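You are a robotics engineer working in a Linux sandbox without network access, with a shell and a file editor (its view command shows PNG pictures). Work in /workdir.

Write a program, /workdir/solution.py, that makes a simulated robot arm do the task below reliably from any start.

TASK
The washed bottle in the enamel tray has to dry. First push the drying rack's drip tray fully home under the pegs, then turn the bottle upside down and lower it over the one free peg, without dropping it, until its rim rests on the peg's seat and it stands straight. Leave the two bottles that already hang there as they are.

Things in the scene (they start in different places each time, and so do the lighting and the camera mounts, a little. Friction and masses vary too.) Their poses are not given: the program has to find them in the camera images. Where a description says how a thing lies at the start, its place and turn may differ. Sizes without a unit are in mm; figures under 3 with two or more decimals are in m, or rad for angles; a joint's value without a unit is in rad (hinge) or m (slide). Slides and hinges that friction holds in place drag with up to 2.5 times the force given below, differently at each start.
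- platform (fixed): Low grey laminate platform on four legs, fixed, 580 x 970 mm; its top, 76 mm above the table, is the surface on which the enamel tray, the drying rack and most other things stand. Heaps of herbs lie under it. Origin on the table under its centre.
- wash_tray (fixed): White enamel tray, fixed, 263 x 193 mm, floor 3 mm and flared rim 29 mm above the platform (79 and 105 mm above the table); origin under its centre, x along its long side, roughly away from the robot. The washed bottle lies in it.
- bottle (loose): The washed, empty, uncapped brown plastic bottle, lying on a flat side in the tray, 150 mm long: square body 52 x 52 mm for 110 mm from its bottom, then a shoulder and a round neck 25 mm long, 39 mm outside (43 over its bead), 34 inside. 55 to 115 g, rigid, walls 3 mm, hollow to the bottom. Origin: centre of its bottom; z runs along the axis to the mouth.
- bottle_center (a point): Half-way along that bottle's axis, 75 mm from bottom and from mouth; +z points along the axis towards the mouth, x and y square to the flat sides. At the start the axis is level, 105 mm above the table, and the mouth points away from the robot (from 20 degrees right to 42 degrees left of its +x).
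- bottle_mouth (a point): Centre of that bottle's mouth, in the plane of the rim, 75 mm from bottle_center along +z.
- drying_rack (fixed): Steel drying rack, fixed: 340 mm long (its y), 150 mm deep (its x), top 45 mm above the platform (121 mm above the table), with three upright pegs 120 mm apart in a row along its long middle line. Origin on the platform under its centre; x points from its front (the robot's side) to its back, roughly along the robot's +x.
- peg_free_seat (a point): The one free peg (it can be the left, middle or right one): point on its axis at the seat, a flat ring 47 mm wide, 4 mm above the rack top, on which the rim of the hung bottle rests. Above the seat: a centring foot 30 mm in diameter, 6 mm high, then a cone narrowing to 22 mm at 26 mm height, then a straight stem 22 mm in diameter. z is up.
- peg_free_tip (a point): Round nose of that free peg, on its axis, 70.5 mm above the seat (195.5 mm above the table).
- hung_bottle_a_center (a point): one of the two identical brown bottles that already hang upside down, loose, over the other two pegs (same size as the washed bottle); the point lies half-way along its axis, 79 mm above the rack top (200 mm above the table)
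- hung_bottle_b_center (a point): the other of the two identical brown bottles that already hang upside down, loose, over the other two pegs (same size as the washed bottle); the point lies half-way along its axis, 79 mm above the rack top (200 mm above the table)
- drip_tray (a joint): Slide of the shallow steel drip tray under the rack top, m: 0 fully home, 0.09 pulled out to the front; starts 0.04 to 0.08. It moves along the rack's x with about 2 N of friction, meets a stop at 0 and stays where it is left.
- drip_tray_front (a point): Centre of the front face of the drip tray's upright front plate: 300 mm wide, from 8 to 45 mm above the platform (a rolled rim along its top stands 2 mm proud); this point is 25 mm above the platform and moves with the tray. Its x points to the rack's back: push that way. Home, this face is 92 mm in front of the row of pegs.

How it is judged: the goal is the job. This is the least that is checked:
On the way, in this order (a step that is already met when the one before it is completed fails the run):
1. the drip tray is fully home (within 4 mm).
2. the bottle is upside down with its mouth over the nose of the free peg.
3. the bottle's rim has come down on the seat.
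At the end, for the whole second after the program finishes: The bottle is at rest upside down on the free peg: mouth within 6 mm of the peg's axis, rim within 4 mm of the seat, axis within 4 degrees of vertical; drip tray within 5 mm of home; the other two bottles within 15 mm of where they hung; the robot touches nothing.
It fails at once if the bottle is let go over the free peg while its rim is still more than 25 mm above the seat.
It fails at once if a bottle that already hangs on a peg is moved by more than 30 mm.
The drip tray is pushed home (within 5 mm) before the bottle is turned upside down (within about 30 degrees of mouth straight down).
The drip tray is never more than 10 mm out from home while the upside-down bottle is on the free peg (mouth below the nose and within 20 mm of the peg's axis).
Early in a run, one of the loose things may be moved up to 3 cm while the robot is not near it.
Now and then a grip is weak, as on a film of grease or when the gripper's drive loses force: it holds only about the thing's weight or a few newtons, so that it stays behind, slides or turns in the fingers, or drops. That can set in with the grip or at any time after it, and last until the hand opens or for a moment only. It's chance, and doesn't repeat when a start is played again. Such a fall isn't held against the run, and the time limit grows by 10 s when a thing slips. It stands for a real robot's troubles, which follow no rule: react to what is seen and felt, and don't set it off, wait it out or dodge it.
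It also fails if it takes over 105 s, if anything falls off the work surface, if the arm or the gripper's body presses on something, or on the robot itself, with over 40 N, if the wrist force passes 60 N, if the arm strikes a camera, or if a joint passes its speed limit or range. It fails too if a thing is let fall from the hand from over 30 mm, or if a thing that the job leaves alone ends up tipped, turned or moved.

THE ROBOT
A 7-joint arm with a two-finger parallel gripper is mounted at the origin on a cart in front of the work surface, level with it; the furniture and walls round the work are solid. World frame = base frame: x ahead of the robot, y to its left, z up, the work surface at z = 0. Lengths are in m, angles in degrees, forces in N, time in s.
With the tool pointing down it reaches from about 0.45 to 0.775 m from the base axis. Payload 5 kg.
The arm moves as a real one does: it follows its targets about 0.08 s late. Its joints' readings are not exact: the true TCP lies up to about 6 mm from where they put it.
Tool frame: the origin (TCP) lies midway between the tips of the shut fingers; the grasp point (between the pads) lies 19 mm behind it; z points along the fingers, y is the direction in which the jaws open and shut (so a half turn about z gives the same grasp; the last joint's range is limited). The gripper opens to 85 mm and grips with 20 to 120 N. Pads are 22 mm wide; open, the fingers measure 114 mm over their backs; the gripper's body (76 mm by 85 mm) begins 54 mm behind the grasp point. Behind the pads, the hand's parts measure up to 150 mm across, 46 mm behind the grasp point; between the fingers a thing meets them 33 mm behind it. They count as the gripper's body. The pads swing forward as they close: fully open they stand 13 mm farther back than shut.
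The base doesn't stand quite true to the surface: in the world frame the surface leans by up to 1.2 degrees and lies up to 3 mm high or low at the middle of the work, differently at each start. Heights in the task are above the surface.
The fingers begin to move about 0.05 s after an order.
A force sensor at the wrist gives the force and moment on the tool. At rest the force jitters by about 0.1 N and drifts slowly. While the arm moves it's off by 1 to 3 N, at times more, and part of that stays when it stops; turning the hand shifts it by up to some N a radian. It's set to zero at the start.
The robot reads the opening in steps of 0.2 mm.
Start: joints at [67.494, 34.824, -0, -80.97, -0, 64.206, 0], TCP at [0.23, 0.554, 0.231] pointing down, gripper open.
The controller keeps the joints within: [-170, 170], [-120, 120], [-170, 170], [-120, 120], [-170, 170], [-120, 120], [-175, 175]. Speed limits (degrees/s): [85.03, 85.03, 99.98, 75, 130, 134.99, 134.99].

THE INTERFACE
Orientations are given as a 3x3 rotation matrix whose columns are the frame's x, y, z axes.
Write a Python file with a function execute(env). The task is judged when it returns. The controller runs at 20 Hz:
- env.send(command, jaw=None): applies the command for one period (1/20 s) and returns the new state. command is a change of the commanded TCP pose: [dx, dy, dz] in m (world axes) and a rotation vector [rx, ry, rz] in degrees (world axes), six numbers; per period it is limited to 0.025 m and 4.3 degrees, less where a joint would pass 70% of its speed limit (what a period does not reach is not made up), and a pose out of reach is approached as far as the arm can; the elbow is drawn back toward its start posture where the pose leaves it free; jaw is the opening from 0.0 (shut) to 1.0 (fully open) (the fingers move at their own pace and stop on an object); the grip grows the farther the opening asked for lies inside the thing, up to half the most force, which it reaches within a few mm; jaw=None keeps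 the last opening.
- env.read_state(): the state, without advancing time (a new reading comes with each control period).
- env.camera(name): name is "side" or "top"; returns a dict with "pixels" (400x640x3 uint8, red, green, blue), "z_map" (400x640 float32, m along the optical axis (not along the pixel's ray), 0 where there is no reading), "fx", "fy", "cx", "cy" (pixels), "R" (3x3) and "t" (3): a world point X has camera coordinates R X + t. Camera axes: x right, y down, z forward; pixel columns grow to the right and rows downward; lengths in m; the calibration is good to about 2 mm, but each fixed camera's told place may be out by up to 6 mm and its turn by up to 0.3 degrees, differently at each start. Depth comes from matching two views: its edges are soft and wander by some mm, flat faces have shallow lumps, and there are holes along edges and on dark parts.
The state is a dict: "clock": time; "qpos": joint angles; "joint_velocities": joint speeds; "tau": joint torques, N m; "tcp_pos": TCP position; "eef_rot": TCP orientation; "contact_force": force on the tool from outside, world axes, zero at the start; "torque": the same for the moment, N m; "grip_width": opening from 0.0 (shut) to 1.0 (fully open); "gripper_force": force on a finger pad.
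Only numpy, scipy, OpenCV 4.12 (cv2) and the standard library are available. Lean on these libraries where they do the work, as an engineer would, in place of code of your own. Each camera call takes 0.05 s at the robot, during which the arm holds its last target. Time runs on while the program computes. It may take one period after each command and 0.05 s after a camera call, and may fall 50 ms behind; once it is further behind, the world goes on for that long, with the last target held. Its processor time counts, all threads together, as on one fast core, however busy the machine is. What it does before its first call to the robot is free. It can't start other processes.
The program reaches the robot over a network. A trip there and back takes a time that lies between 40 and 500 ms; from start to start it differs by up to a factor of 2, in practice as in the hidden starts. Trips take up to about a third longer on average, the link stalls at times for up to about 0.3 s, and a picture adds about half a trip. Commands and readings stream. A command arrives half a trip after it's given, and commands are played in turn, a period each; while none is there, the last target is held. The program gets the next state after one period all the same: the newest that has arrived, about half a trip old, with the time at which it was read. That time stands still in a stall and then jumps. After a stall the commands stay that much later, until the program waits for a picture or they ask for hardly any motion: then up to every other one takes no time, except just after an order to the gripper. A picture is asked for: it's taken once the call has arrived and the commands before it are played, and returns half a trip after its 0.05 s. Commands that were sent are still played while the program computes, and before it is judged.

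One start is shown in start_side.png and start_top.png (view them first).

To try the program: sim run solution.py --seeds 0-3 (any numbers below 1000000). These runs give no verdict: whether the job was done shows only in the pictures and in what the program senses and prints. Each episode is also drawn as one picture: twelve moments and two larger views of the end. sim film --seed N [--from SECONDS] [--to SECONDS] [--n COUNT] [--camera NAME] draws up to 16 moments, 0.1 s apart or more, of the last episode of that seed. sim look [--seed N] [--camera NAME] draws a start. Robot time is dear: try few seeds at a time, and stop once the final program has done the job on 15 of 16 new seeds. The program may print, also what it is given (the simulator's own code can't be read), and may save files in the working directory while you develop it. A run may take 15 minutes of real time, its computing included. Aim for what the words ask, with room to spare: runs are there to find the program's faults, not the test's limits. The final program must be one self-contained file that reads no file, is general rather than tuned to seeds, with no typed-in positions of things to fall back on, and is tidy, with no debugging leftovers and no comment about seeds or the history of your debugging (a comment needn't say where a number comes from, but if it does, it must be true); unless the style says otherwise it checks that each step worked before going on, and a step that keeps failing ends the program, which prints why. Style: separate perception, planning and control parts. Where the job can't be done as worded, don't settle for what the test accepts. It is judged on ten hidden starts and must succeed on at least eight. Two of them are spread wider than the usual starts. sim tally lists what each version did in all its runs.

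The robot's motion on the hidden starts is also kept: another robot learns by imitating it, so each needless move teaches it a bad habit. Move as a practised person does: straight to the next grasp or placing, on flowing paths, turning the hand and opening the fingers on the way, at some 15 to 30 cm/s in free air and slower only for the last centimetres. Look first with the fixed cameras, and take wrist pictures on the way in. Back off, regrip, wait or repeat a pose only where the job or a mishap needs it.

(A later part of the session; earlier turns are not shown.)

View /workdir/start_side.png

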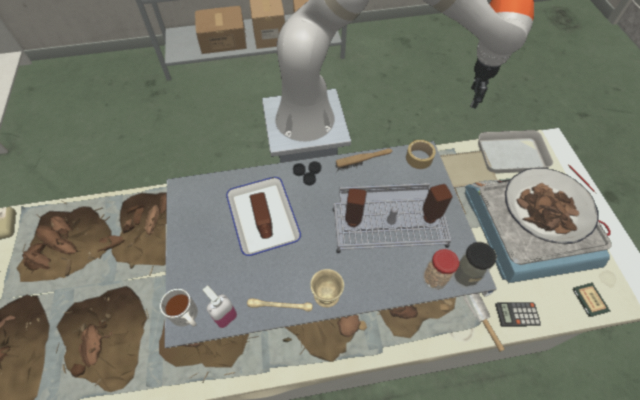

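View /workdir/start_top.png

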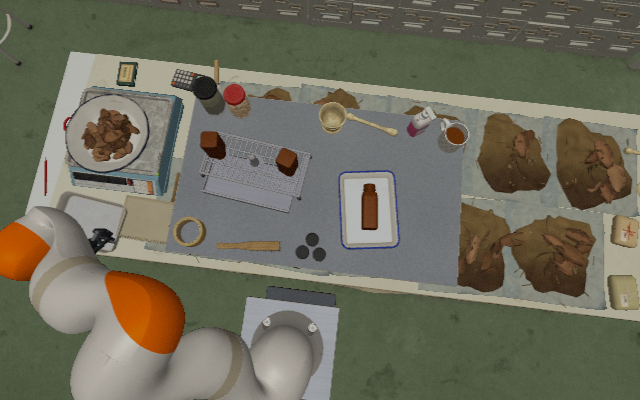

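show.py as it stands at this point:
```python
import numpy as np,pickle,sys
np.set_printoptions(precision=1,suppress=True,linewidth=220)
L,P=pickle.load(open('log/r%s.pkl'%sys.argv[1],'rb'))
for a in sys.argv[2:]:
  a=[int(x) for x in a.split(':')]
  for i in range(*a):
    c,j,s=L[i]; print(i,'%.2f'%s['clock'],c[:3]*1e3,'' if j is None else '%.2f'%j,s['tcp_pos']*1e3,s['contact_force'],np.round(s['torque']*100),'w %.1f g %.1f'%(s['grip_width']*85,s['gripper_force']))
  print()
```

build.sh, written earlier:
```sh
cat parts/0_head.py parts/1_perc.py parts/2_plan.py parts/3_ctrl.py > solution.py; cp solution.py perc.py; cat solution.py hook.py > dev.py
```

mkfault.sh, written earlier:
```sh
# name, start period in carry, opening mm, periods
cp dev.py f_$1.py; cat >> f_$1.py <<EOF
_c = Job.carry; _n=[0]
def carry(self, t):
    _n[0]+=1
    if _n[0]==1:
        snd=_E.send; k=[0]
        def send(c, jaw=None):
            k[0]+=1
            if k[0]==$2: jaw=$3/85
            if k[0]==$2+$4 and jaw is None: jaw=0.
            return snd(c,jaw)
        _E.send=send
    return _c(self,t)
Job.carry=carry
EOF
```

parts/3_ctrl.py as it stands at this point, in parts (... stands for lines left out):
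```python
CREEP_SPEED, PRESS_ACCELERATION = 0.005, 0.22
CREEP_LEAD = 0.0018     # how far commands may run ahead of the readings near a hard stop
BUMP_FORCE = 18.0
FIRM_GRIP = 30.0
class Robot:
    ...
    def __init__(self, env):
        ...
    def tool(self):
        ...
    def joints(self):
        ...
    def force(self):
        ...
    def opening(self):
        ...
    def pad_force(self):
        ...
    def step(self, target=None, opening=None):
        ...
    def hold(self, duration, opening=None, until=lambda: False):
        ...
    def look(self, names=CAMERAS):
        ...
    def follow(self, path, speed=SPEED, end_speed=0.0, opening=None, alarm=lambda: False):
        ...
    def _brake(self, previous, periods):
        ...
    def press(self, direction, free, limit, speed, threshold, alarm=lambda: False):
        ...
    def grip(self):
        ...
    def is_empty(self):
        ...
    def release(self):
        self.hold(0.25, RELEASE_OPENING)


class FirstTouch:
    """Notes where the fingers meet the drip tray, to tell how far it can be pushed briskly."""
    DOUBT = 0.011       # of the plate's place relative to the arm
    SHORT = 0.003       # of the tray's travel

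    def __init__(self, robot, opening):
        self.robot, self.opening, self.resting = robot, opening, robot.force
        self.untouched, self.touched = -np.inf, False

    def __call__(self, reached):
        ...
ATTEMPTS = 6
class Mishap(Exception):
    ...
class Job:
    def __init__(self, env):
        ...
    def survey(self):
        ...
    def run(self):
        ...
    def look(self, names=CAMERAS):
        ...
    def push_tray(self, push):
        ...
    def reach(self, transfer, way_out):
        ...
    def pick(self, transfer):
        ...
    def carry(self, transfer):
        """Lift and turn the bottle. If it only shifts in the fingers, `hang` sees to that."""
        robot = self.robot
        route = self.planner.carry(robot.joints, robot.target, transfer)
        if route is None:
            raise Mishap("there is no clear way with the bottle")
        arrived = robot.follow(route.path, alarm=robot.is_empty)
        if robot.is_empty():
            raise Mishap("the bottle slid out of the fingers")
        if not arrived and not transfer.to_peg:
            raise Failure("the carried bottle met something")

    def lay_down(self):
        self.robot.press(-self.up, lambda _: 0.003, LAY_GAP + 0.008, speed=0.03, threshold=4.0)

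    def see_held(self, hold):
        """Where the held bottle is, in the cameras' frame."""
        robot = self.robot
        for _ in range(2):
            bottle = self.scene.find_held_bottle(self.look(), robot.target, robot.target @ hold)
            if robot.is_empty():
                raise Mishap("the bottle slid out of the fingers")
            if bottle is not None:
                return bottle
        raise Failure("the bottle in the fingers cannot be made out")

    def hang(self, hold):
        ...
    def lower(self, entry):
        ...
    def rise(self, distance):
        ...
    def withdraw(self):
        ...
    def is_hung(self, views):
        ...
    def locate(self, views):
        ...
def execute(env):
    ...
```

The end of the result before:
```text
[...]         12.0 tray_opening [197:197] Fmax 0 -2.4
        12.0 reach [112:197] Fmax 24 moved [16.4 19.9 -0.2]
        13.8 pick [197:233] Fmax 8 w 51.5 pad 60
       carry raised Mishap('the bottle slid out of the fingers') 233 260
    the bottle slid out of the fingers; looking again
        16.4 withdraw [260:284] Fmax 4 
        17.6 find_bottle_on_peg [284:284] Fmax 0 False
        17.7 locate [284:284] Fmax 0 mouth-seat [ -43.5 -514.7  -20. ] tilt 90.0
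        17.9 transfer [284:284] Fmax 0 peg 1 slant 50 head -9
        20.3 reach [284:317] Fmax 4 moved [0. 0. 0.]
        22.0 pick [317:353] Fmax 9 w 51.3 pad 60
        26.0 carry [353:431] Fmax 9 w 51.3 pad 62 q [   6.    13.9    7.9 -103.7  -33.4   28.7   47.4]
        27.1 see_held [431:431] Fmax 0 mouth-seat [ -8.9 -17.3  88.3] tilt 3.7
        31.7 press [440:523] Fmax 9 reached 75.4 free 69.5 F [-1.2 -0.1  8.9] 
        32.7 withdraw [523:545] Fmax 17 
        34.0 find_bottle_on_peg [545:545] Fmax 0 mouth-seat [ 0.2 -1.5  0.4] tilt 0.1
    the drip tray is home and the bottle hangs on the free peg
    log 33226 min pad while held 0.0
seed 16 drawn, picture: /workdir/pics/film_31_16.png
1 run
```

```bash
cd /workdir; python3 - <<'E'
def sub(s,a,b):
    assert a in s,a
    return s.replace(a,b)
s=open('parts/3_ctrl.py').read()
s=sub(s,"SHORT = 0.003 ","SHORT = 0.002 ")
s=sub(s,"lambda _: 0.003, LAY_GAP + 0.008, speed=0.03, threshold=4.0)","lambda _: LAY_GAP / 2, LAY_GAP + 0.006, speed=0.03,\n                         threshold=4.0)")
s=sub(s,'''            if robot.is_empty():
                raise Mishap("the bottle slid out of the fingers")
            if bottle is not None:''','''            if robot.is_empty() or (bottle is None and robot.pad_force < 0.5):
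                raise Mishap("the bottle slid out of the fingers")
            if bottle is not None:''')
open('parts/3_ctrl.py','w').write(s)
E
sh build.sh; sh mkfault.sh drop 52 60 5; sh mkfault.sh drop2 14 60 5; sim run f_drop.py --seeds 17; sim run f_drop2.py --seeds 18
```

```bash
cd /workdir; sed -n 112,530p solution.py; awk 'length>100' solution.py | wc -l
```

```text
seed 17: stopped at 27.97 s: the force at the wrist passed 60 N (27.97 s, 1.16 s of it while the program computed)
  peaks (forces smoothed over 0.04 s; joint_speed as a share of its limit): {'wrist_N': 60.47, 'joint_speed': 0.51}
  printed:
         1.1 tray_opening [0:0] Fmax 0 55.2
         1.5 transfer [0:0] Fmax 0 peg 1 slant 50 head -59
         6.5 press [47:101] Fmax 14 reached 67.2 free 65.1 F [-10.9   1.1   8.3] touch 11.9 open 55.2
        11.1 tray_opening [181:181] Fmax 0 -3.6
        11.2 reach [101:181] Fmax 23 moved [0. 0. 0.]
        12.9 pick [181:215] Fmax 11 w 51.3 pad 42
       carry raised Mishap('the bottle slid out of the fingers') 215 287
    the bottle slid out of the fingers; looking again
        16.7 withdraw [287:292] Fmax 2 
        17.8 find_bottle_on_peg [292:292] Fmax 0 False
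        17.9 locate [292:292] Fmax 0 mouth-seat [186.9 -71.9 -20.2] tilt 90.0
        18.0 transfer [292:292] Fmax 0 peg 0 slant -20 head -81
        20.7 reach [292:335] Fmax 4 moved [0. 0. 0.]
        22.4 pick [335:369] Fmax 14 w 52.0 pad 37
        24.8 carry [369:416] Fmax 6 w 51.5 pad 62 q [ 25.9  54.2 -17.8 -62.9  -5.1  66.3  98.9]
        27.2 press [416:465] Fmax 12 reached 8.2 free 5.0 F [-2.2 -1.6 12. ] 
    log 60112 min pad while held 0.06865536910481751
seed 17 drawn, picture: /workdir/pics/film_32_17.png
1 run
seed 18: ran (37.07 s, 1.27 s of it while the program computed)
  peaks (forces smoothed over 0.04 s; joint_speed as a share of its limit): {'wrist_N': 26.71, 'joint_speed': 0.52}
  printed:
         1.3 tray_opening [0:0] Fmax 0 55.6
         1.6 transfer [0:0] Fmax 0 peg 1 slant 25 head 92
         9.5 press [47:157] Fmax 18 reached 64.7 free 57.0 F [-13.7   4.2  10.2] touch 3.3 open 55.6
        14.0 tray_opening [233:233] Fmax 0 1.5
        14.1 reach [157:233] Fmax 24 moved [0. 0. 0.]
        15.8 pick [233:268] Fmax 23 w 52.0 pad 32
        17.0 carry [268:293] Fmax 15 w 42.9 pad 0 q [ -55.5   29.6    9.8 -106.7   23.1   39.5  -67. ]
       see_held raised Mishap('the bottle slid out of the fingers') 293 293
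    the bottle slid out of the fingers; looking again
        19.4 withdraw [293:317] Fmax 3 
        20.6 find_bottle_on_peg [317:317] Fmax 0 False
        20.8 locate [317:317] Fmax 0 mouth-seat [  74.5 -437.3  -20.1] tilt 90.0
        20.9 transfer [317:317] Fmax 0 peg 1 slant 15 head 84
        23.0 reach [317:345] Fmax 3 moved [0. 0. 0.]
        24.7 pick [345:380] Fmax 12 w 51.3 pad 60
        28.1 carry [380:448] Fmax 12 w 51.1 pad 67 q [-29.   34.2  16.3 -97.9  64.5  81.8  48. ]
        29.2 see_held [448:448] Fmax 0 mouth-seat [-2.1  7.7 94. ] tilt 4.5
        33.3 press [457:529] Fmax 12 reached 74.8 free 69.5 F [ 0.7 -2.1 12.1] 
        34.4 withdraw [529:551] Fmax 27 
        35.6 find_bottle_on_peg [551:551] Fmax 0 mouth-seat [-1.2  0.7  0.5] tilt 0.5
    the drip tray is home and the bottle hangs on the free peg
    log 31927 min pad while held 0.0
seed 18 drawn, picture: /workdir/pics/film_33_18.png
1 run
```

```text


# ======================================================================================
# Perception
# ======================================================================================

CAMERAS = ("top", "side")
CONVEX_PARTS = (
    np.vstack([ring(0, BODY_HALF - BODY_CORNER, BODY_CORNER - 0.003), body_ring(0.003),
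               body_ring(BODY_LENGTH), ring(0.119, 0.012, 0.012), ring(NECK_START, 0, NECK_RADIUS)]),
    np.vstack([ring(NECK_START, 0, NECK_RADIUS), ring(BOTTLE_LENGTH, 0, NECK_RADIUS)]),
)
GAMMA = 2.2     # edges are blurred in linear light
GOOD_FIT, FAIR_FIT, HELD_FIT = 0.6, 0.45, 0.3     # shares of the outline that must be seen
LYING_HEIGHT = BODY_HALF + 0.003    # of the axis of a bottle on the enamel tray's floor
# How far a fit may shift and turn a guessed pose, along the bottle's x, y and z.
HANGING = (0.05, 0.05, 1e-4, 0.1 * DEG, 0.1 * DEG, 1.0)
LYING = (3e-4, 0.02, 0.02, 1.0, 0.1 * DEG, 0.1 * DEG)
TUMBLED = (0.02, 0.02, 0.02, 0.3, 0.3, 1.0)
HELD = (0.01, 0.01, 0.01, 3 * DEG, 5 * DEG, 2 * DEG)
ON_PEG = (0.005, 0.005, 0.02, 3 * DEG, 3 * DEG, 1.0)


class View:
    """One picture with its points in the world. `fix` corrects the camera's told pose."""

    def __init__(self, shot, fix=np.eye(4), grey=np.ones(3)):
        self.focal = np.array([shot["fx"], shot["fy"]])
        self.centre = np.array([shot["cx"], shot["cy"]])
        told = np.eye(4)
        told[:3, :3], told[:3, 3] = shot["R"].T, -shot["R"].T @ shot["t"]
        self.pose = fix @ told
        self.depth = depth = shot["z_map"]
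        self.valid = depth > 0
        rows, cols = np.indices(depth.shape, dtype=np.float32)
        local = np.dstack([(cols - shot["cx"]) / shot["fx"] * depth,
                           (rows - shot["cy"]) / shot["fy"] * depth, depth])
        self.points = cv2.transform(local.astype(np.float32), self.pose[:3])
        self.colour = shot["pixels"].astype(np.float32) / grey.astype(np.float32)
        self.shade = (self.colour[..., 1] + self.colour[..., 2]) / 2
        red, green, blue = cv2.split(cv2.GaussianBlur(self.colour, (3, 3), 0))
        self.brown = ((red - green > 0.025) & (green - blue > -0.06)
                      & (green + blue < 1.45) & (red < 1.25))

    def project(self, points):
        local = to_local(self.pose, points)
        return local[:, :2] / local[:, 2:] * self.focal + self.centre

    def heights(self, level):
        return cv2.transform(self.points, np.linalg.inv(level)[2:3])


def sample(image, pixels, order=1):
    return ndimage.map_coordinates(image, [pixels[..., 1], pixels[..., 0]], order=order,
                                   mode="nearest")


def long_axis(points):
    return np.linalg.svd(points - points.mean(0), full_matrices=False)[2][0]


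def fit_platform(view):
    """The platform's top: a frame at its middle with z up, its outline (x, y), and a
    reference grey with the platform's brightness and the white enamel's tint."""
    points, valid = view.points[::2, ::2].astype(float), view.valid[::2, ::2]
    terms = np.dstack([points[..., :2], np.ones(valid.shape)])
    plane = np.array([0, 0, PLATFORM_TOP])
    for tolerance in (0.025, 0.012, 0.006, 0.005):
        flat = valid & (np.abs(terms @ plane - points[..., 2]) < tolerance)
        labels, count = ndimage.label(cv2.medianBlur(flat.astype(np.uint8), 3))
        if count == 0:
            raise Failure("the platform is not in view")
        top = flat & (labels == 1 + np.argmax(np.bincount(labels.ravel())[1:]))
        plane = np.linalg.lstsq(terms[top], points[top][:, 2], rcond=None)[0]
    outline = cv2.minAreaRect(points[top][:, :2].astype(np.float32))
    middle = [*outline[0], plane @ [*outline[0], 1]]
    level = frame(middle, [-plane[0], -plane[1], 1], [1, 0, 0])
    colours = view.colour[::2, ::2][flat & (cv2.fillConvexPoly(
        np.zeros(top.shape, np.uint8), cv2.convexHull(cv2.findNonZero(top.astype(np.uint8))), 1) > 0)]
    brightness = colours.mean(1)
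    enamel = np.median(colours[brightness >= np.percentile(brightness, 98)], axis=0)
    return level, cv2.boxPoints(outline), enamel / enamel.mean() * np.median(brightness)


def outline_samples(view, bottle):
    """Points (bottle frame) on the bottle's outline in a view, with outward image normals."""
    hulls = []
    for part in CONVEX_PARTS:
        pixels = view.project(to_world(bottle, part))
        order = cv2.convexHull(pixels.astype(np.float32), returnPoints=False).ravel()
        step = np.roll(pixels[order], -1, axis=0) - pixels[order]
        normals = unit(step[:, ::-1] * [1, -1])
        hulls.append((part[order], pixels[order], np.linalg.norm(step, axis=1), normals))
    points, directions = [], []
    for (corners, _, lengths, normals), (_, other, _, other_normals) in zip(hulls, hulls[::-1]):
        marks = np.r_[0, np.cumsum(lengths)]
        along = np.arange(0.5, marks[-1], 1.0)
        edge = np.searchsorted(marks, along) - 1
        share = ((along - marks[edge]) / lengths[edge])[:, None]
        local = corners[edge] * (1 - share) + np.roll(corners, -1, axis=0)[edge] * share
        pixels = view.project(to_world(bottle, local))
        exposed = (pixels @ other_normals.T - np.sum(other * other_normals, 1)).max(1) > 0.1
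        points.append(local[exposed])
        directions.append(normals[edge][exposed])
    return np.vstack(points), np.vstack(directions)


def match_outline(view, bottle, reach):
    """Search up to `reach` pixels across the model's outline for the brown bottle's edge.

    Returns the matched model points, their normals, the edges' pixels and the outline's length.
    """
    local, normals = outline_samples(view, bottle)
    pixels = view.project(to_world(bottle, local))
    offsets = np.arange(-reach - 2, reach + 2.1, 0.5)
    lines = pixels[:, None] + offsets[:, None] * normals[:, None]
    shade, brown = sample(view.shade, lines), sample(view.brown, lines, order=0)
    rise = np.where(brown[:, :-8] & ~brown[:, 8:], shade[:, 6:-2] - shade[:, 2:-6], 0)
    best = rise.argmax(1)
    found = rise.max(1) > 0.15
    window = best[:, None] + np.arange(8)
    slope = np.maximum(np.take_along_axis(np.diff(shade ** GAMMA), window, 1), 0) + 1e-9
    offset = np.sum(slope * (offsets[window] + 0.25), 1) / slope.sum(1)
    return local[found], normals[found], (pixels + offset[:, None] * normals)[found], len(local)


def covered(view, bottle, margin):
    """Mask of the pixels that lie more than `margin` pixels inside the bottle's outline."""
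    mask = np.zeros(view.valid.shape, np.uint8)
    for part in CONVEX_PARTS:
        hull = cv2.convexHull(np.round(view.project(to_world(bottle, part))).astype(np.int32))
        cv2.fillConvexPoly(mask, hull, 1)
    return cv2.erode(mask, np.ones((2 * margin + 1,) * 2, np.uint8)).astype(bool)


def fit_bottle(views, guess, spread):
    """Fit the bottle's outline and surface to the views; returns its pose and a 0..1 score.

    `spread` is the prior on shift and turn along the guess's axes, about its middle.
    """
    spread = np.asarray(spread, float)
    before, after = guess @ pose([0, 0, BOTTLE_LENGTH / 2]), pose([0, 0, -BOTTLE_LENGTH / 2])

    def placed(x):
        return before @ pose(x[:3], x[3:]) @ after

    def soft(error, independent):
        """Bounded errors, weighted as so many independent readings."""
        return error / np.sqrt(1 + (error / 2) ** 2) * np.sqrt(independent / max(len(error), 1))

    def residuals(x, data, blur):
        bottle, parts = placed(x), [x / spread]
        for view, (local, normals, edges, _), surface in data:
            gaps = np.sum((view.project(to_world(bottle, local)) - edges) * normals, 1)
            parts.append(soft(gaps / (0.3 * blur), len(gaps) / 4))
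            gaps = bottle_distance(to_local(bottle, surface))
            parts.append(soft(gaps / (0.003 * blur), min(len(gaps) / 10, 4)))
        return np.concatenate(parts)

    x = np.zeros(6)
    for reach, blur in ((6, 6), (3, 2.5), (1.5, 1)):
        data = [(view, match_outline(view, placed(x), reach),
                 view.points[covered(view, placed(x), 2) & view.brown & view.valid][::3])
                for view in views]
        x = least_squares(residuals, x, args=(data, blur), x_scale=[0.01] * 3 + [0.2] * 3,
                          ftol=1e-3, max_nfev=8).x
    bottle, scores = placed(x), []
    for view, (local, normals, edges, length), _ in data:
        gaps = np.sum((view.project(to_world(bottle, local)) - edges) * normals, 1)
        scores.append(np.sum(np.abs(gaps) < 0.8) / length)
    return bottle, max(scores)


@dataclass
class Rack:
    pose: np.ndarray        # on the platform under the middle peg, x to the back, z up
    hung: list              # poses of the two hung bottles
    seat: np.ndarray        # centre of the free peg's seat


class Scene:
    """What the cameras tell about the work, in one frame shared by both of them."""

    def __init__(self, shots, tool):
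        levels, outlines, self.grey = {}, {}, {}
        for name, shot in shots.items():
            levels[name], outlines[name], self.grey[name] = fit_platform(View(shot))
        self.outline = outlines["top"]
        self.level = self._common_level(list(levels.values()))
        self.up = self.level[:3, 2]
        self.fixed_tree = None
        self.fix = {name: self._laid_on_level(level) for name, level in levels.items()}

        # The three bottles, fitted in each camera alone, tie the cameras together sideways.
        views = dict(zip(shots, self.views(shots)))
        hung = self._hung_guesses(views["top"])
        lying = self._best_fit([views["top"]], hung, self._lying_guesses)
        if lying is None:
            raise Failure("the washed bottle was not found")
        fits = {name: [fit_bottle([view], b, HANGING) for b in hung]
                + [fit_bottle([view], lying, LYING)] for name, view in views.items()}
        seen = {name: [bottle for bottle, _ in fits[name]] for name in shots}
        marks = {name: self._landmark(*bottles) for name, bottles in seen.items()}
        if (min(score for name in shots for _, score in fits[name]) < FAIR_FIT
                or angle_between(marks["top"][:3, 0], marks["side"][:3, 0]) > 1.5 * DEG):
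            raise Failure("the two cameras do not agree on the bottles")
        mean = np.mean(list(marks.values()), axis=0)
        move = {name: frame(mean[:3, 3], self.up, mean[:3, 0]) @ np.linalg.inv(mark)
                for name, mark in marks.items()}
        self.fix = {name: move[name] @ self.fix[name] for name in shots}
        self.first = self.views(shots)
        *hung, self.bottle = (fit_bottle(self.first, move["top"] @ b, spread)[0]
                              for b, spread in zip(seen["top"], (HANGING, HANGING, LYING)))
        self.rack = self._find_rack(hung)
        self.opening = self.tray_opening(self.first)
        self.fixed = self._fixed_points(tool)
        self.fixed_tree = KDTree(self.fixed[::2], balanced_tree=False)

    def views(self, shots):
        return [View(shot, self.fix[name], self.grey[name]) for name, shot in shots.items()]

    def height(self, position):
        return (position - self.level[:3, 3]) @ self.up

    @staticmethod
    def _common_level(levels):
        """Mean of the cameras' planes, its height drawn towards the platform's known one."""
        mean = np.mean(levels, axis=0)
        mean[2, 3] += 0.7 * (PLATFORM_TOP - mean[2, 3])
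        return frame(mean[:3, 3], mean[:3, 2], [1, 0, 0])

    def _laid_on_level(self, seen):
        """The small motion that lays one camera's platform plane on the common one."""
        return shifted(self.level, seen[:3, 3] - self.level[:3, 3]
                       - self.up * self.height(seen[:3, 3])) @ np.linalg.inv(seen)

    def _over_platform(self, points):
        return cv2.pointPolygonTest(self.outline, tuple(map(float, points[:, :2].mean(0))), False) > 0

    def _blobs(self, view, mask, least):
        """Point sets of the mask's connected parts over the platform, largest first."""
        count, labels, stats, _ = cv2.connectedComponentsWithStats(mask.astype(np.uint8))
        blobs = [view.points[labels == k].astype(float) for k in range(1, count)
                 if stats[k, cv2.CC_STAT_AREA] >= least]
        return sorted(filter(self._over_platform, blobs), key=len, reverse=True)

    def _upright(self, points, height, sign):
        """An upright (sign 1) or inverted (-1) bottle squared up to the points' footprint."""
        footprint = to_local(self.level, points)[:, :2].astype(np.float32)
        centre, _, angle = cv2.minAreaRect(footprint)
        return self.level @ frame([*centre, height], [0, 0, sign],
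                                  [np.cos(angle * DEG), np.sin(angle * DEG), 0])

    def _hung_guesses(self, view):
        top = SEAT_HEIGHT + BOTTLE_LENGTH
        mask = view.brown & view.valid & (np.abs(view.heights(self.level) - top) < 0.012)
        blobs = self._blobs(view, mask, 100)
        if len(blobs) < 2:
            raise Failure("the two hung bottles were not found")
        return [self._upright(blob, top, -1) for blob in blobs[:2]]

    def _landmark(self, hung_a, hung_b, lying):
        """A level frame between the hung bottles whose x axis points at the lying one."""
        middle = (hung_a[:3, 3] + hung_b[:3, 3]) / 2
        return frame(middle, self.up, point(lying, z=BOTTLE_LENGTH / 2) - middle)

    def _find_rack(self, hung):
        right, left = sorted((b[:3, 3] - self.up * self.height(b[:3, 3]) for b in hung),
                             key=lambda foot: foot[1])
        pitches = np.linalg.norm(left - right) / PEG_PITCH
        if min(abs(pitches - 1), abs(pitches - 2)) > 0.1:
            raise Failure("the hung bottles do not match the row of pegs")
        pitch, between = unit(left - right) * PEG_PITCH, (left + right) / 2
        layouts = ([(between, between)] if pitches > 1.5 else
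                   [(between + s * pitch / 2, between + s * pitch * 1.5) for s in (-1, 1)])
        cloud = np.vstack([view.points[view.valid] for view in self.first])

        def peg_points(layout):
            offset = cloud - layout[1].astype(np.float32)
            stem = offset[(np.abs(offset[:, 0]) < 0.018) & (np.abs(offset[:, 1]) < 0.018), 2]
            return np.sum(np.abs(stem - SEAT_HEIGHT - 0.7 * PEG_HEIGHT) < 0.4 * PEG_HEIGHT)

        middle, free = max(layouts, key=peg_points)
        if peg_points((middle, free)) < 15:
            raise Failure("the free peg was not found")
        return Rack(frame(middle, self.up, np.cross(pitch, self.up)), hung,
                    free + self.up * SEAT_HEIGHT)

    def tray_opening(self, views):
        """How far the drip tray is out: from the foremost ridge in front of the pegs."""
        openings, steps = [], np.arange(0.105, -0.012, -0.001)
        across = np.linspace(-0.135, 0.135, 70)
        grid = np.stack(np.broadcast_arrays(-PLATE_HOME - steps[:, None], across, PLATE_TOP), -1)
        for view in views:
            pixels = view.project(to_world(self.rack.pose, grid.reshape(-1, 3)))
            heights = np.where(view.valid, view.heights(self.level), np.nan)
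            heights = sample(heights, pixels).reshape(grid.shape[:2])
            heights = np.ma.masked_where(~(heights < PLATE_TOP + 0.015), heights)
            profile = np.ma.median(heights, axis=1).filled(PLATE_TOP)
            edge = 0.018
            first = np.argmax((profile[1:] > edge) & (profile[:-1] <= edge))
            openings.append(np.interp(edge, profile[first:first + 2], steps[first:first + 2]))
        return float(np.mean(openings)) - 0.001

    def _fixed_points(self, tool):
        """Points of what stands on and round the platform, less bottles, drip tray and hand."""
        clouds = []
        for view, other in zip(self.first, self.first[::-1]):
            heights = view.heights(self.level)
            bottles = np.any([covered(view, b, 0) for b in self.rack.hung + [self.bottle]], axis=0)
            bottles = cv2.dilate(bottles.astype(np.uint8), np.ones((9, 9), np.uint8)) > 0
            raised = cv2.medianBlur((view.valid & (heights > 0.009)).astype(np.uint8), 3) > 0
            points = view.points[raised & view.valid & ~bottles & (heights < 0.2)]
            # Soft depth edges leave stray points in the air: the other camera sees past them.
            seen = sample(other.depth, other.project(points), order=0)
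            clouds.append(points[seen < to_local(other.pose, points)[:, 2] + 0.015])
        cloud = np.vstack(clouds).astype(float)
        x, y, _ = to_local(self.rack.pose, cloud).T
        front = -PLATE_HOME - self.opening - 0.016
        drip_tray = (x > front) & (x < -PLATE_HOME) & (np.abs(y) < 0.165)
        hand = np.linalg.norm(cloud - point(tool, z=-0.07), axis=1) < 0.11
        bottles = np.min([bottle_distance(to_local(b, cloud))
                          for b in self.rack.hung + [self.bottle]], axis=0) < 0.012
        return cloud[~(drip_tray | hand | bottles)]

    def _loose_brown(self, view, hung, ceiling=0.23):
        """Mask of brown points above the platform that belong to nothing known to stay put."""
        heights = view.heights(self.level)
        mask = view.brown & view.valid & (heights > 0.008) & (heights < ceiling)
        points = view.points[mask]
        loose = np.all([bottle_distance(to_local(b, points)) > 0.012 for b in hung], axis=0)
        if self.fixed_tree is not None:
            loose &= np.isinf(self.fixed_tree.query(points, distance_upper_bound=0.006)[0])
        mask[mask] = loose
        return mask

    def _both_ways(self, blob, centre, axis, spread):
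        """Guesses with the mouth at either end of the blob, if it has the bottle's length."""
        ends = np.percentile((blob - centre) @ axis, [1, 99])
        if not 0.11 < np.ptp(ends) < 0.18:
            return []
        centre = centre + axis * ends.mean()
        return [(frame(centre - a * BOTTLE_LENGTH / 2, a, self.up), spread) for a in (axis, -axis)]

    def _lying_guesses(self, blob):
        heights = self.height(blob)
        top = np.percentile(heights, 85)
        if abs(top - LYING_HEIGHT - BODY_HALF) > 0.008:
            return []
        crest = blob[heights > top - 0.012]
        axis = np.cross(self.up, unit(np.cross(long_axis(crest), self.up)))
        centre = crest.mean(0) + self.up * (LYING_HEIGHT - self.height(crest.mean(0)))
        return self._both_ways(blob, centre, axis, LYING)

    def _fallen_guesses(self, blob):
        """Guesses for a bottle that may lie, lean or stand."""
        guesses = self._lying_guesses(blob)
        guesses += self._both_ways(blob, blob.mean(0) - self.up * BODY_HALF * 0.7,
                                   long_axis(blob), TUMBLED)
        heights = self.height(blob)
        top = np.percentile(heights, 95)
        if top > BOTTLE_LENGTH - 0.015:
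            crest = blob[heights > top - 0.05]
            guesses += [(self._upright(crest, top, -1), TUMBLED),
                        (self._upright(crest, top - BOTTLE_LENGTH, 1), TUMBLED)]
        return guesses

    def _best_fit(self, views, hung, guesses):
        """The bottle that best explains a brown blob; a lying one is preferred to a free fit."""
        fits = []
        for view in views:
            for blob in self._blobs(view, self._loose_brown(view, hung), 200):
                for guess, spread in guesses(blob):
                    bottle, score = fit_bottle(views, guess, spread)
                    fits.append((score + 0.1 * (spread is LYING), bottle))
            score, bottle = max(fits, key=lambda fit: fit[0], default=(0, None))
            if score > GOOD_FIT:
                return bottle
        return None

    def refind_bottle(self, views, bottle):
        """The bottle's pose, updated if the views show that it now lies somewhere else."""
        seen = self._best_fit(views, self.rack.hung, self._lying_guesses)
        ends = np.array([[0, 0, 0], [0, 0, BOTTLE_LENGTH]])
        if seen is None or np.abs(to_world(seen, ends) - to_world(bottle, ends)).max() < 0.006:
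            return bottle
        # Keep the same face of the square body as x, so that a planned grasp still applies.
        faces = [seen @ pose(rotvec=[0, 0, k * np.pi / 2]) for k in range(4)]
        return max(faces, key=lambda face: face[:3, 0] @ bottle[:3, 0])

    def find_bottle_on_peg(self, views):
        """The bottle if it is upside down over the free peg, or None."""
        top = self.rack.seat + self.up * BOTTLE_LENGTH
        guesses = [frame(top, -self.up, [np.cos(a), np.sin(a), 0]) for a in np.arange(3) * 30 * DEG]
        bottle, score = max((fit_bottle(views, guess, ON_PEG) for guess in guesses),
                            key=lambda fit: fit[1])
        return bottle if score > FAIR_FIT else None

    def find_bottle(self, views):
        """The washed bottle however it rests, or None."""
        return self._best_fit(views, self.rack.hung, self._fallen_guesses)

    def find_held_bottle(self, views, tool, expected):
        """The bottle between the fingers, which may have slid or swung in them, or None."""
        pads = point(tool, z=-GRASP_POINT)
        cloud = np.vstack([view.points[self._loose_brown(view, self.rack.hung, 0.55)]
                           for view in views])
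        cloud = cloud[np.linalg.norm(cloud - pads, axis=1) < BOTTLE_LENGTH + 0.02][::3]
        if len(cloud) < 30:
            return None
        swings = [pose(pads, tool[:3, 1] * a) @ shifted(expected, -pads)
                  for a in np.arange(-120, 121, 5) * DEG]
        guesses = np.array([T @ pose([0, 0, slide]) for T in swings
                            for slide in (0, -0.012, 0.012, -0.024, 0.024)])
        misfit = np.minimum(np.abs(bottle_distance(to_local(guesses, cloud))), 0.015).mean(1)
        guess = guesses[np.argmin(misfit)]
        bottle, score = fit_bottle(views, guess, HELD)
        return bottle if score > HELD_FIT else None

13
```

```bash
cd /workdir; python3 show.py 60112 455:472 ; python3 show.py 31927 56:157:3 280:293
```

View /workdir/pics/film_32_17.png

```text
455 26.72 [ 0.   0.  -0.2]  [680.7 106.7  93.7] [ 0.4 -0.4 -0.6] [50.  9.  2.] w 51.5 g 62.0
456 26.84 [ 0.   0.  -0.2]  [680.7 106.7  93.5] [ 0.4 -0.6 -0.7] [49.  9.  2.] w 51.5 g 62.0
457 26.89 [ 0.   0.  -0.2]  [680.7 106.7  93.5] [ 0.5 -0.4 -0.9] [48.  9.  2.] w 51.5 g 62.0
458 26.94 [ 0.  0. -0.]  [680.7 106.7  93.5] [ 0.5 -0.6 -0.7] [49. 10.  2.] w 51.5 g 62.0
459 26.95 [ 0.  0. -0.]  [680.7 106.7  93.5] [ 0.3 -0.6 -0.7] [50.  9.  2.] w 51.5 g 62.0
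460 27.00 [ 0.  0. -0.]  [680.7 106.7  93.4] [ 0.2 -0.8 -0.3] [45. 11.  2.] w 51.5 g 62.0
461 27.05 [ 0.   0.  -0.1]  [680.8 106.7  93.4] [-0.1 -0.9  1.8] [32. 16. -0.] w 51.5 g 62.0
462 27.12 [ 0.  0. -0.]  [680.8 106.7  93.3] [-1.  -1.   5.2] [13. 29. -4.] w 51.5 g 62.3
463 27.18 [ 0.   0.  -0.1]  [680.8 106.7  93.2] [-1.2 -1.3  8. ] [-4. 34. -7.] w 51.5 g 62.5
464 27.24 [-0.  -0.   1.4]  [680.9 106.7  93.2] [-2.2 -1.6 12. ] [-26.  46. -11.] w 51.5 g 62.7
465 27.29 [0. 0. 0.] 0.78 [681.  106.6  93.1] [-2.4 -1.5 13.5] [-33.  50. -13.] w 51.5 g 62.8
466 27.29 [0. 0. 0.] 0.78 [681.  106.6  93.1] [-2.4 -1.5 13.5] [-33.  50. -13.] w 51.5 g 62.8
467 27.31 [0. 0. 0.] 0.78 [681.  106.6  93.1] [-2.3 -1.4 13.7] [-34.  50. -13.] w 51.5 g 62.8
468 27.36 [0. 0. 0.] 0.78 [681.  106.6  93.1] [-2.3 -1.5 13.9] [-36.  50. -13.] w 51.5 g 62.8
469 27.48 [0. 0. 0.] 0.78 [681.  106.6  93.1] [-2.6 -1.6 15.3] [-45.  59. -15.] w 51.5 g 62.8
470 27.52 [-0.  -0.   0.1]  [681.  106.6  93.1] [-2.9 -1.5 16.4] [-51.  66. -16.] w 51.5 g 62.8
471 27.57 [-0.  -0.   0.4]  [681.  106.6  93.2] [-1.5 -0.8 12.3] [-17.  43.  -9.] w 51.5 g 63.0

56 4.40 [ 3.  -0.5  0. ]  [386.2 253.7 106.5] [-0.  -0.  -0.4] [-1.  1. -1.] w 0.0 g 0.0
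59 4.58 [ 2.7 -0.5  0. ]  [393.7 252.4 104.9] [0.2 0.5 0.2] [-1.  4. -2.] w 0.0 g 0.0
62 4.80 [ 2.5 -0.4  0. ]  [406.4 250.3 104.9] [-4.6  1.   2.5] [26. 97.  1.] w 0.0 g 2.5
65 4.95 [ 1.6 -0.3  0. ]  [415.3 248.9 105.1] [-4.2  1.5  3.4] [30. 96.  1.] w 0.0 g 2.5
68 5.07 [ 0.9 -0.2  0. ]  [422.2 247.7 105.2] [-5.1  2.1  3.6] [32. 96.  1.] w 0.0 g 2.5
71 5.24 [ 0.3 -0.   0. ]  [432.1 246.1 105.3] [-3.5  2.3  4.1] [38. 90.  1.] w -0.0 g 2.5
74 5.38 [ 0.2 -0.   0. ]  [438.4 245.1 105.4] [-4.1  2.4  5.5] [39. 89.  1.] w -0.0 g 2.4
77 5.53 [ 0.2 -0.   0. ]  [444.  244.1 105.5] [-3.9  2.4  4.2] [42. 86.  2.] w -0.0 g 2.4
80 5.69 [ 0. -0.  0.]  [447.7 243.5 105.6] [-3.5  2.2  4.2] [44. 83.  1.] w -0.0 g 2.3
83 5.82 [0. 0. 0.]  [448.8 243.3 105.6] [-4.   2.3  4.2] [42. 83.  1.] w -0.0 g 2.3
86 5.93 [0. 0. 0.]  [449.4 243.2 105.6] [-4.1  2.3  4.6] [41. 84.  1.] w -0.0 g 2.3
89 6.12 [ 0.2 -0.   0. ]  [450.3 243.1 105.6] [-4.   2.4  4.5] [41. 84.  2.] w -0.0 g 2.3
92 6.25 [ 0.2 -0.   0. ]  [450.8 243.  105.6] [-4.   2.5  4.4] [41. 82.  1.] w -0.0 g 2.3
95 6.36 [0. 0. 0.]  [450.9 243.  105.6] [-3.8  2.4  3.6] [43. 77.  1.] w -0.0 g 2.1
98 6.51 [0. 0. 0.]  [450.9 243.  105.6] [-3.7  2.4  3.9] [42. 76.  2.] w -0.0 g 2.1
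101 6.74 [ 0. -0.  0.]  [451.5 242.9 105.6] [-3.8  2.2  4.3] [39. 84.  1.] w -0.0 g 2.3
104 6.90 [ 0.2 -0.   0. ]  [452.2 242.8 105.6] [-3.9  2.1  4.5] [40. 83.  1.] w -0.0 g 2.3
107 7.04 [ 0.2 -0.   0. ]  [452.4 242.7 105.6] [-3.9  2.3  4.1] [42. 80.  1.] w -0.0 g 2.2
110 7.19 [ 0. -0.  0.]  [452.4 242.7 105.6] [-3.9  2.2  4.3] [42. 80.  2.] w -0.0 g 2.2
113 7.32 [ 0. -0.  0.]  [452.5 242.7 105.6] [-4.   2.1  4.6] [43. 85.  1.] w -0.0 g 2.3
116 7.47 [ 0.2 -0.   0. ]  [453.2 242.6 105.6] [-3.9  2.4  4.9] [39. 84.  1.] w -0.0 g 2.3
119 7.65 [ 0.2 -0.   0. ]  [453.9 242.5 105.6] [-3.9  2.2  4.7] [40. 83.  1.] w -0.0 g 2.3
122 7.79 [ 0. -0.  0.]  [453.9 242.5 105.7] [-3.8  2.1  4.7] [41. 81.  1.] w -0.0 g 2.2
125 7.92 [ 0. -0.  0.]  [453.9 242.5 105.6] [-4.   2.3  4.3] [44. 84.  1.] w -0.0 g 2.3
128 8.03 [ 0.1 -0.   0. ]  [454.2 242.4 105.7] [-3.9  2.1  4.4] [38. 85.  1.] w -0.0 g 2.3
131 8.19 [ 0.2 -0.   0. ]  [455.  242.3 105.7] [-4.2  2.4  4.8] [39. 84.  1.] w -0.0 g 2.3
134 8.37 [ 0.1 -0.   0. ]  [455.4 242.2 105.7] [-4.   2.2  5. ] [39. 84.  1.] w -0.0 g 2.3
137 8.47 [ 0. -0.  0.]  [455.4 242.2 105.7] [-3.7  2.1  4.1] [39. 81.  1.] w -0.0 g 2.2
140 8.65 [ 0. -0.  0.]  [455.5 242.2 105.7] [-4.1  2.3  4.4] [41. 84.  1.] w -0.0 g 2.3
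143 8.81 [ 0.2 -0.   0. ]  [456.2 242.1 105.7] [-3.8  2.2  4.2] [39. 85.  1.] w -0.0 g 2.3
146 8.98 [ 0.2 -0.   0. ]  [456.8 242.  105.7] [-4.6  2.3  4.8] [ 44. 101.   1.] w -0.0 g 2.8
149 9.15 [ 0. -0.  0.]  [456.8 242.  105.7] [-5.   2.3  5.5] [ 43. 107.   1.] w -0.0 g 2.9
152 9.23 [ 0. -0.  0.]  [456.9 242.  105.7] [-5.1  2.5  5.4] [ 45. 110.   2.] w -0.0 g 3.0
155 9.43 [ 0. -0.  0.]  [457.  241.9 105.7] [-11.7   3.6   9. ] [ 72. 234.   2.] w -0.0 g 6.2

280 16.46 [-0.5  4.6  4.1]  [ 422.8 -341.2   93.8] [ 0.6  0.5 -2.4] [-16.  53.  -4.] w 51.8 g 4.1
281 16.52 [-0.5  5.3  3.9] 0.71 [ 422.7 -341.2   99.2] [ 2.3  0.  -2.5] [-16.  51.  -4.] w 51.8 g 3.6
282 16.57 [-0.6  5.9  3.7]  [ 422.6 -341.2  106.1] [ 1.4 -0.9 -1.6] [-13.  52.  -1.] w 51.8 g 2.9
283 16.62 [-0.6  6.7  3.5]  [ 422.6 -341.3  114.5] [-0.  -0.7  0.2] [-8. 49.  2.] w 51.8 g 2.2
284 16.66 [-0.6  7.   3.5]  [ 422.7 -341.3  121.1] [-0.3 -0.8  0.6] [-11.  47.  -0.] w 51.5 g 3.1
285 16.71 [-0.6  7.7  3.4]  [ 422.8 -340.7  127.8] [ 0.9 -0.5  0.5] [-16.  46.  -3.] w 51.5 g 4.0
286 16.77 [-0.6  8.1  3.5] 0.00 [ 422.8 -339.   134.4] [-0.1 -1.3 -1.7] [-12.  45.  -2.] w 47.1 g 0.0
287 16.82 [-0.5  8.5  3.6]  [ 422.7 -336.6  139.4] [ 0.1 -1.2 -1.4] [-14.  44.  -4.] w 39.2 g 0.0
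288 16.87 [-0.4  9.1  3.8]  [ 422.5 -333.3  144.1] [-0.3 -1.2 -0.5] [-15.  43.  -3.] w 31.5 g 0.0
289 16.91 [-0.3  7.3  3. ]  [ 422.2 -329.8  147.7] [-0.4  0.1 -0.8] [-15.  42.  -3.] w 24.8 g 0.0
290 16.96 [-0.2  5.5  2.3]  [ 421.8 -324.9  151.7] [-2.2  1.1 -0.6] [-16.  39.  -2.] w 30.7 g 0.0
291 17.00 [-0.2  3.7  1.5]  [ 421.3 -320.3  154.9] [-0.9  0.7  0.7] [-17.  38.  -2.] w 36.7 g 0.0
292 17.04 [-0.1  1.8  0.8]  [ 420.9 -315.3  158. ] [-0.7 -0.  -0.2] [-17.  36.  -4.] w 42.9 g 0.0
```

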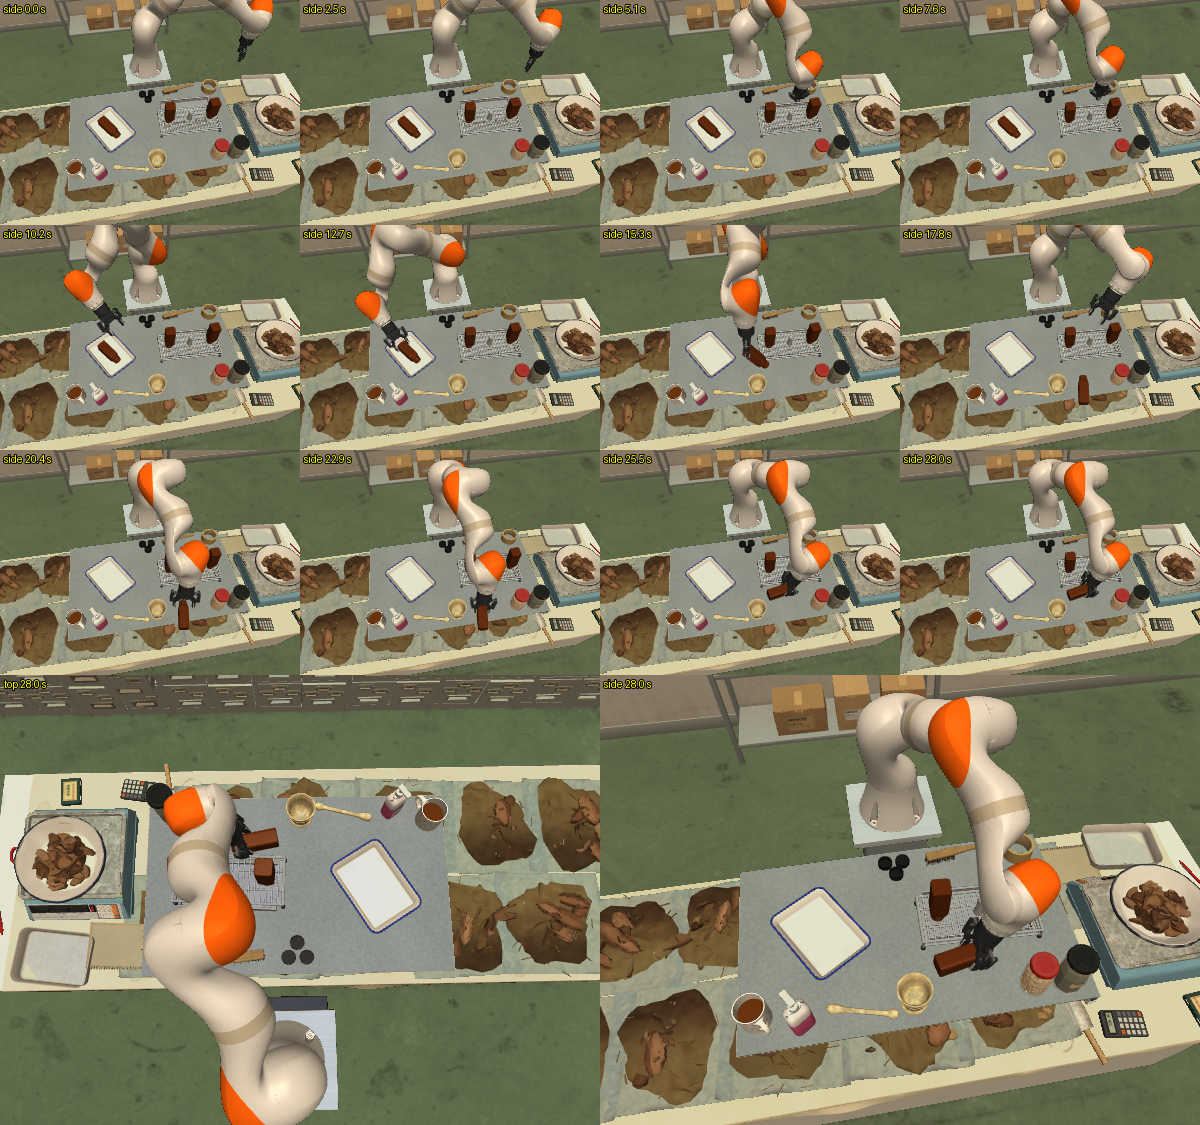

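```bash
cd /workdir; python3 show.py 31927 260:282; cat > weak.py <<'E'
import glob,pickle,numpy as np,sys
for f in sorted(glob.glob('log/r*.pkl')):
    L,P=pickle.load(open(f,'rb')); run=0; out=[]; jaw=1
    js=[]
    for c,j,s in L:
        jaw=jaw if j is None else j; js.append(jaw)
    for i,(c,j,s) in enumerate(L):
        if i>14 and max(js[i-14:i+1])==0 and .55<s['grip_width']<.64 and s['gripper_force']<40: out.append((i,round(s['gripper_force'])))
    if out: print(f,out)
E
python3 weak.py
```

```text
260 15.44 [0. 0. 0.] 0.00 [ 423.  -341.2   89.3] [0.4 0.1 0.1] [-10.  47.  -2.] w 82.0 g 0.0
261 15.45 [0. 0. 0.] 0.00 [ 423.  -341.2   89.3] [0.6 0.2 0.1] [-9. 46. -1.] w 82.0 g 0.0
262 15.49 [0. 0. 0.] 0.00 [ 423.  -341.2   89.1] [0.2 0.2 0. ] [-10.  46.  -2.] w 82.0 g 0.0
263 15.54 [0. 0. 0.] 0.00 [ 423.  -341.2   89. ] [0.6 0.2 0. ] [-9. 47. -1.] w 76.3 g 0.0
264 15.66 [0. 0. 0.] 0.00 [ 423.  -341.2   89. ] [ 0.4 -1.  -0.2] [-16.  47.  -5.] w 60.2 g 0.0
265 15.71 [0. 0. 0.] 0.00 [ 423.  -341.2   89. ] [0.4 0.1 0.2] [-17.  48.  -6.] w 55.0 g 0.3
266 15.75 [0. 0. 0.] 0.00 [ 423.  -341.2   89. ] [ 0.6 -0.7  0.2] [-27.  45. -11.] w 53.5 g 0.4
267 15.80 [0. 0. 0.] 0.00 [ 423.1 -341.3   89.2] [-6.   2.1 22.5] [ 14. -60.  14.] w 52.0 g 32.2
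268 15.85 [-0.  -0.   0.2]  [ 423.2 -341.4   89.4] [-2.5  1.1 14.2] [ -3. -29.   6.] w 51.5 g 59.4
269 15.90 [-0.  -0.   0.7]  [ 423.2 -341.4   89.4] [-2.4  1.1 14.7] [  2. -36.   8.] w 51.5 g 59.4
270 15.95 [-0.  -0.   1.8]  [ 423.2 -341.4   89.4] [-2.4  1.1 14.9] [  1. -35.   8.] w 51.5 g 59.4
271 15.99 [-0.1 -0.   3.5]  [ 423.2 -341.5   89.4] [-0.   4.4  0.5] [36. 56. 40.] w 51.1 g 65.9
272 16.04 [-0.1 -0.   5.6]  [ 423.1 -341.3   89.2] [0.3 0.4 4.8] [-10.   7.  -0.] w 51.1 g 65.6
273 16.07 [-0.1 -0.1  7.9]  [ 423.1 -341.3   89.1] [0.8 0.2 0.2] [-14.  47.  -3.] w 51.5 g 19.2
274 16.07 [-0.1 -0.1  9.7]  [ 423.1 -341.3   89.1] [0.8 0.2 0.2] [-14.  47.  -3.] w 51.5 g 19.2
275 16.07 [0.3 0.1 7.2]  [ 423.1 -341.3   89.1] [0.8 0.2 0.2] [-14.  47.  -3.] w 51.5 g 19.2
276 16.26 [0.1 1.1 5.8]  [ 423.  -341.2   89.1] [0.8 0.2 0. ] [-14.  45.  -4.] w 51.8 g 4.2
277 16.31 [-0.   1.8  5.2]  [ 423.  -341.2   89.3] [ 0.7  0.3 -0.6] [-12.  49.  -2.] w 51.8 g 4.2
278 16.36 [-0.2  2.6  4.9]  [ 422.9 -341.2   90. ] [ 1.1 -0.  -1. ] [-15.  50.  -3.] w 51.8 g 4.2
279 16.41 [-0.3  3.8  4.4]  [ 422.9 -341.2   91.3] [ 0.6 -0.1 -1.3] [-15.  50.  -4.] w 51.8 g 4.2
280 16.46 [-0.5  4.6  4.1]  [ 422.8 -341.2   93.8] [ 0.6  0.5 -2.4] [-16.  53.  -4.] w 51.8 g 4.1
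281 16.52 [-0.5  5.3  3.9] 0.71 [ 422.7 -341.2   99.2] [ 2.3  0.  -2.5] [-16.  51.  -4.] w 51.8 g 3.6

log/r31927.pkl [(26, 0), (27, 0), (274, 19), (275, 19), (276, 4), (277, 4), (278, 4), (279, 4), (280, 4), (389, 40), (390, 29), (391, 27), (392, 27)]
log/r50980.pkl [(556, 32), (557, 9)]
log/r66200.pkl [(410, 11), (411, 11), (412, 11), (413, 11), (414, 11), (415, 11), (416, 11)]
```

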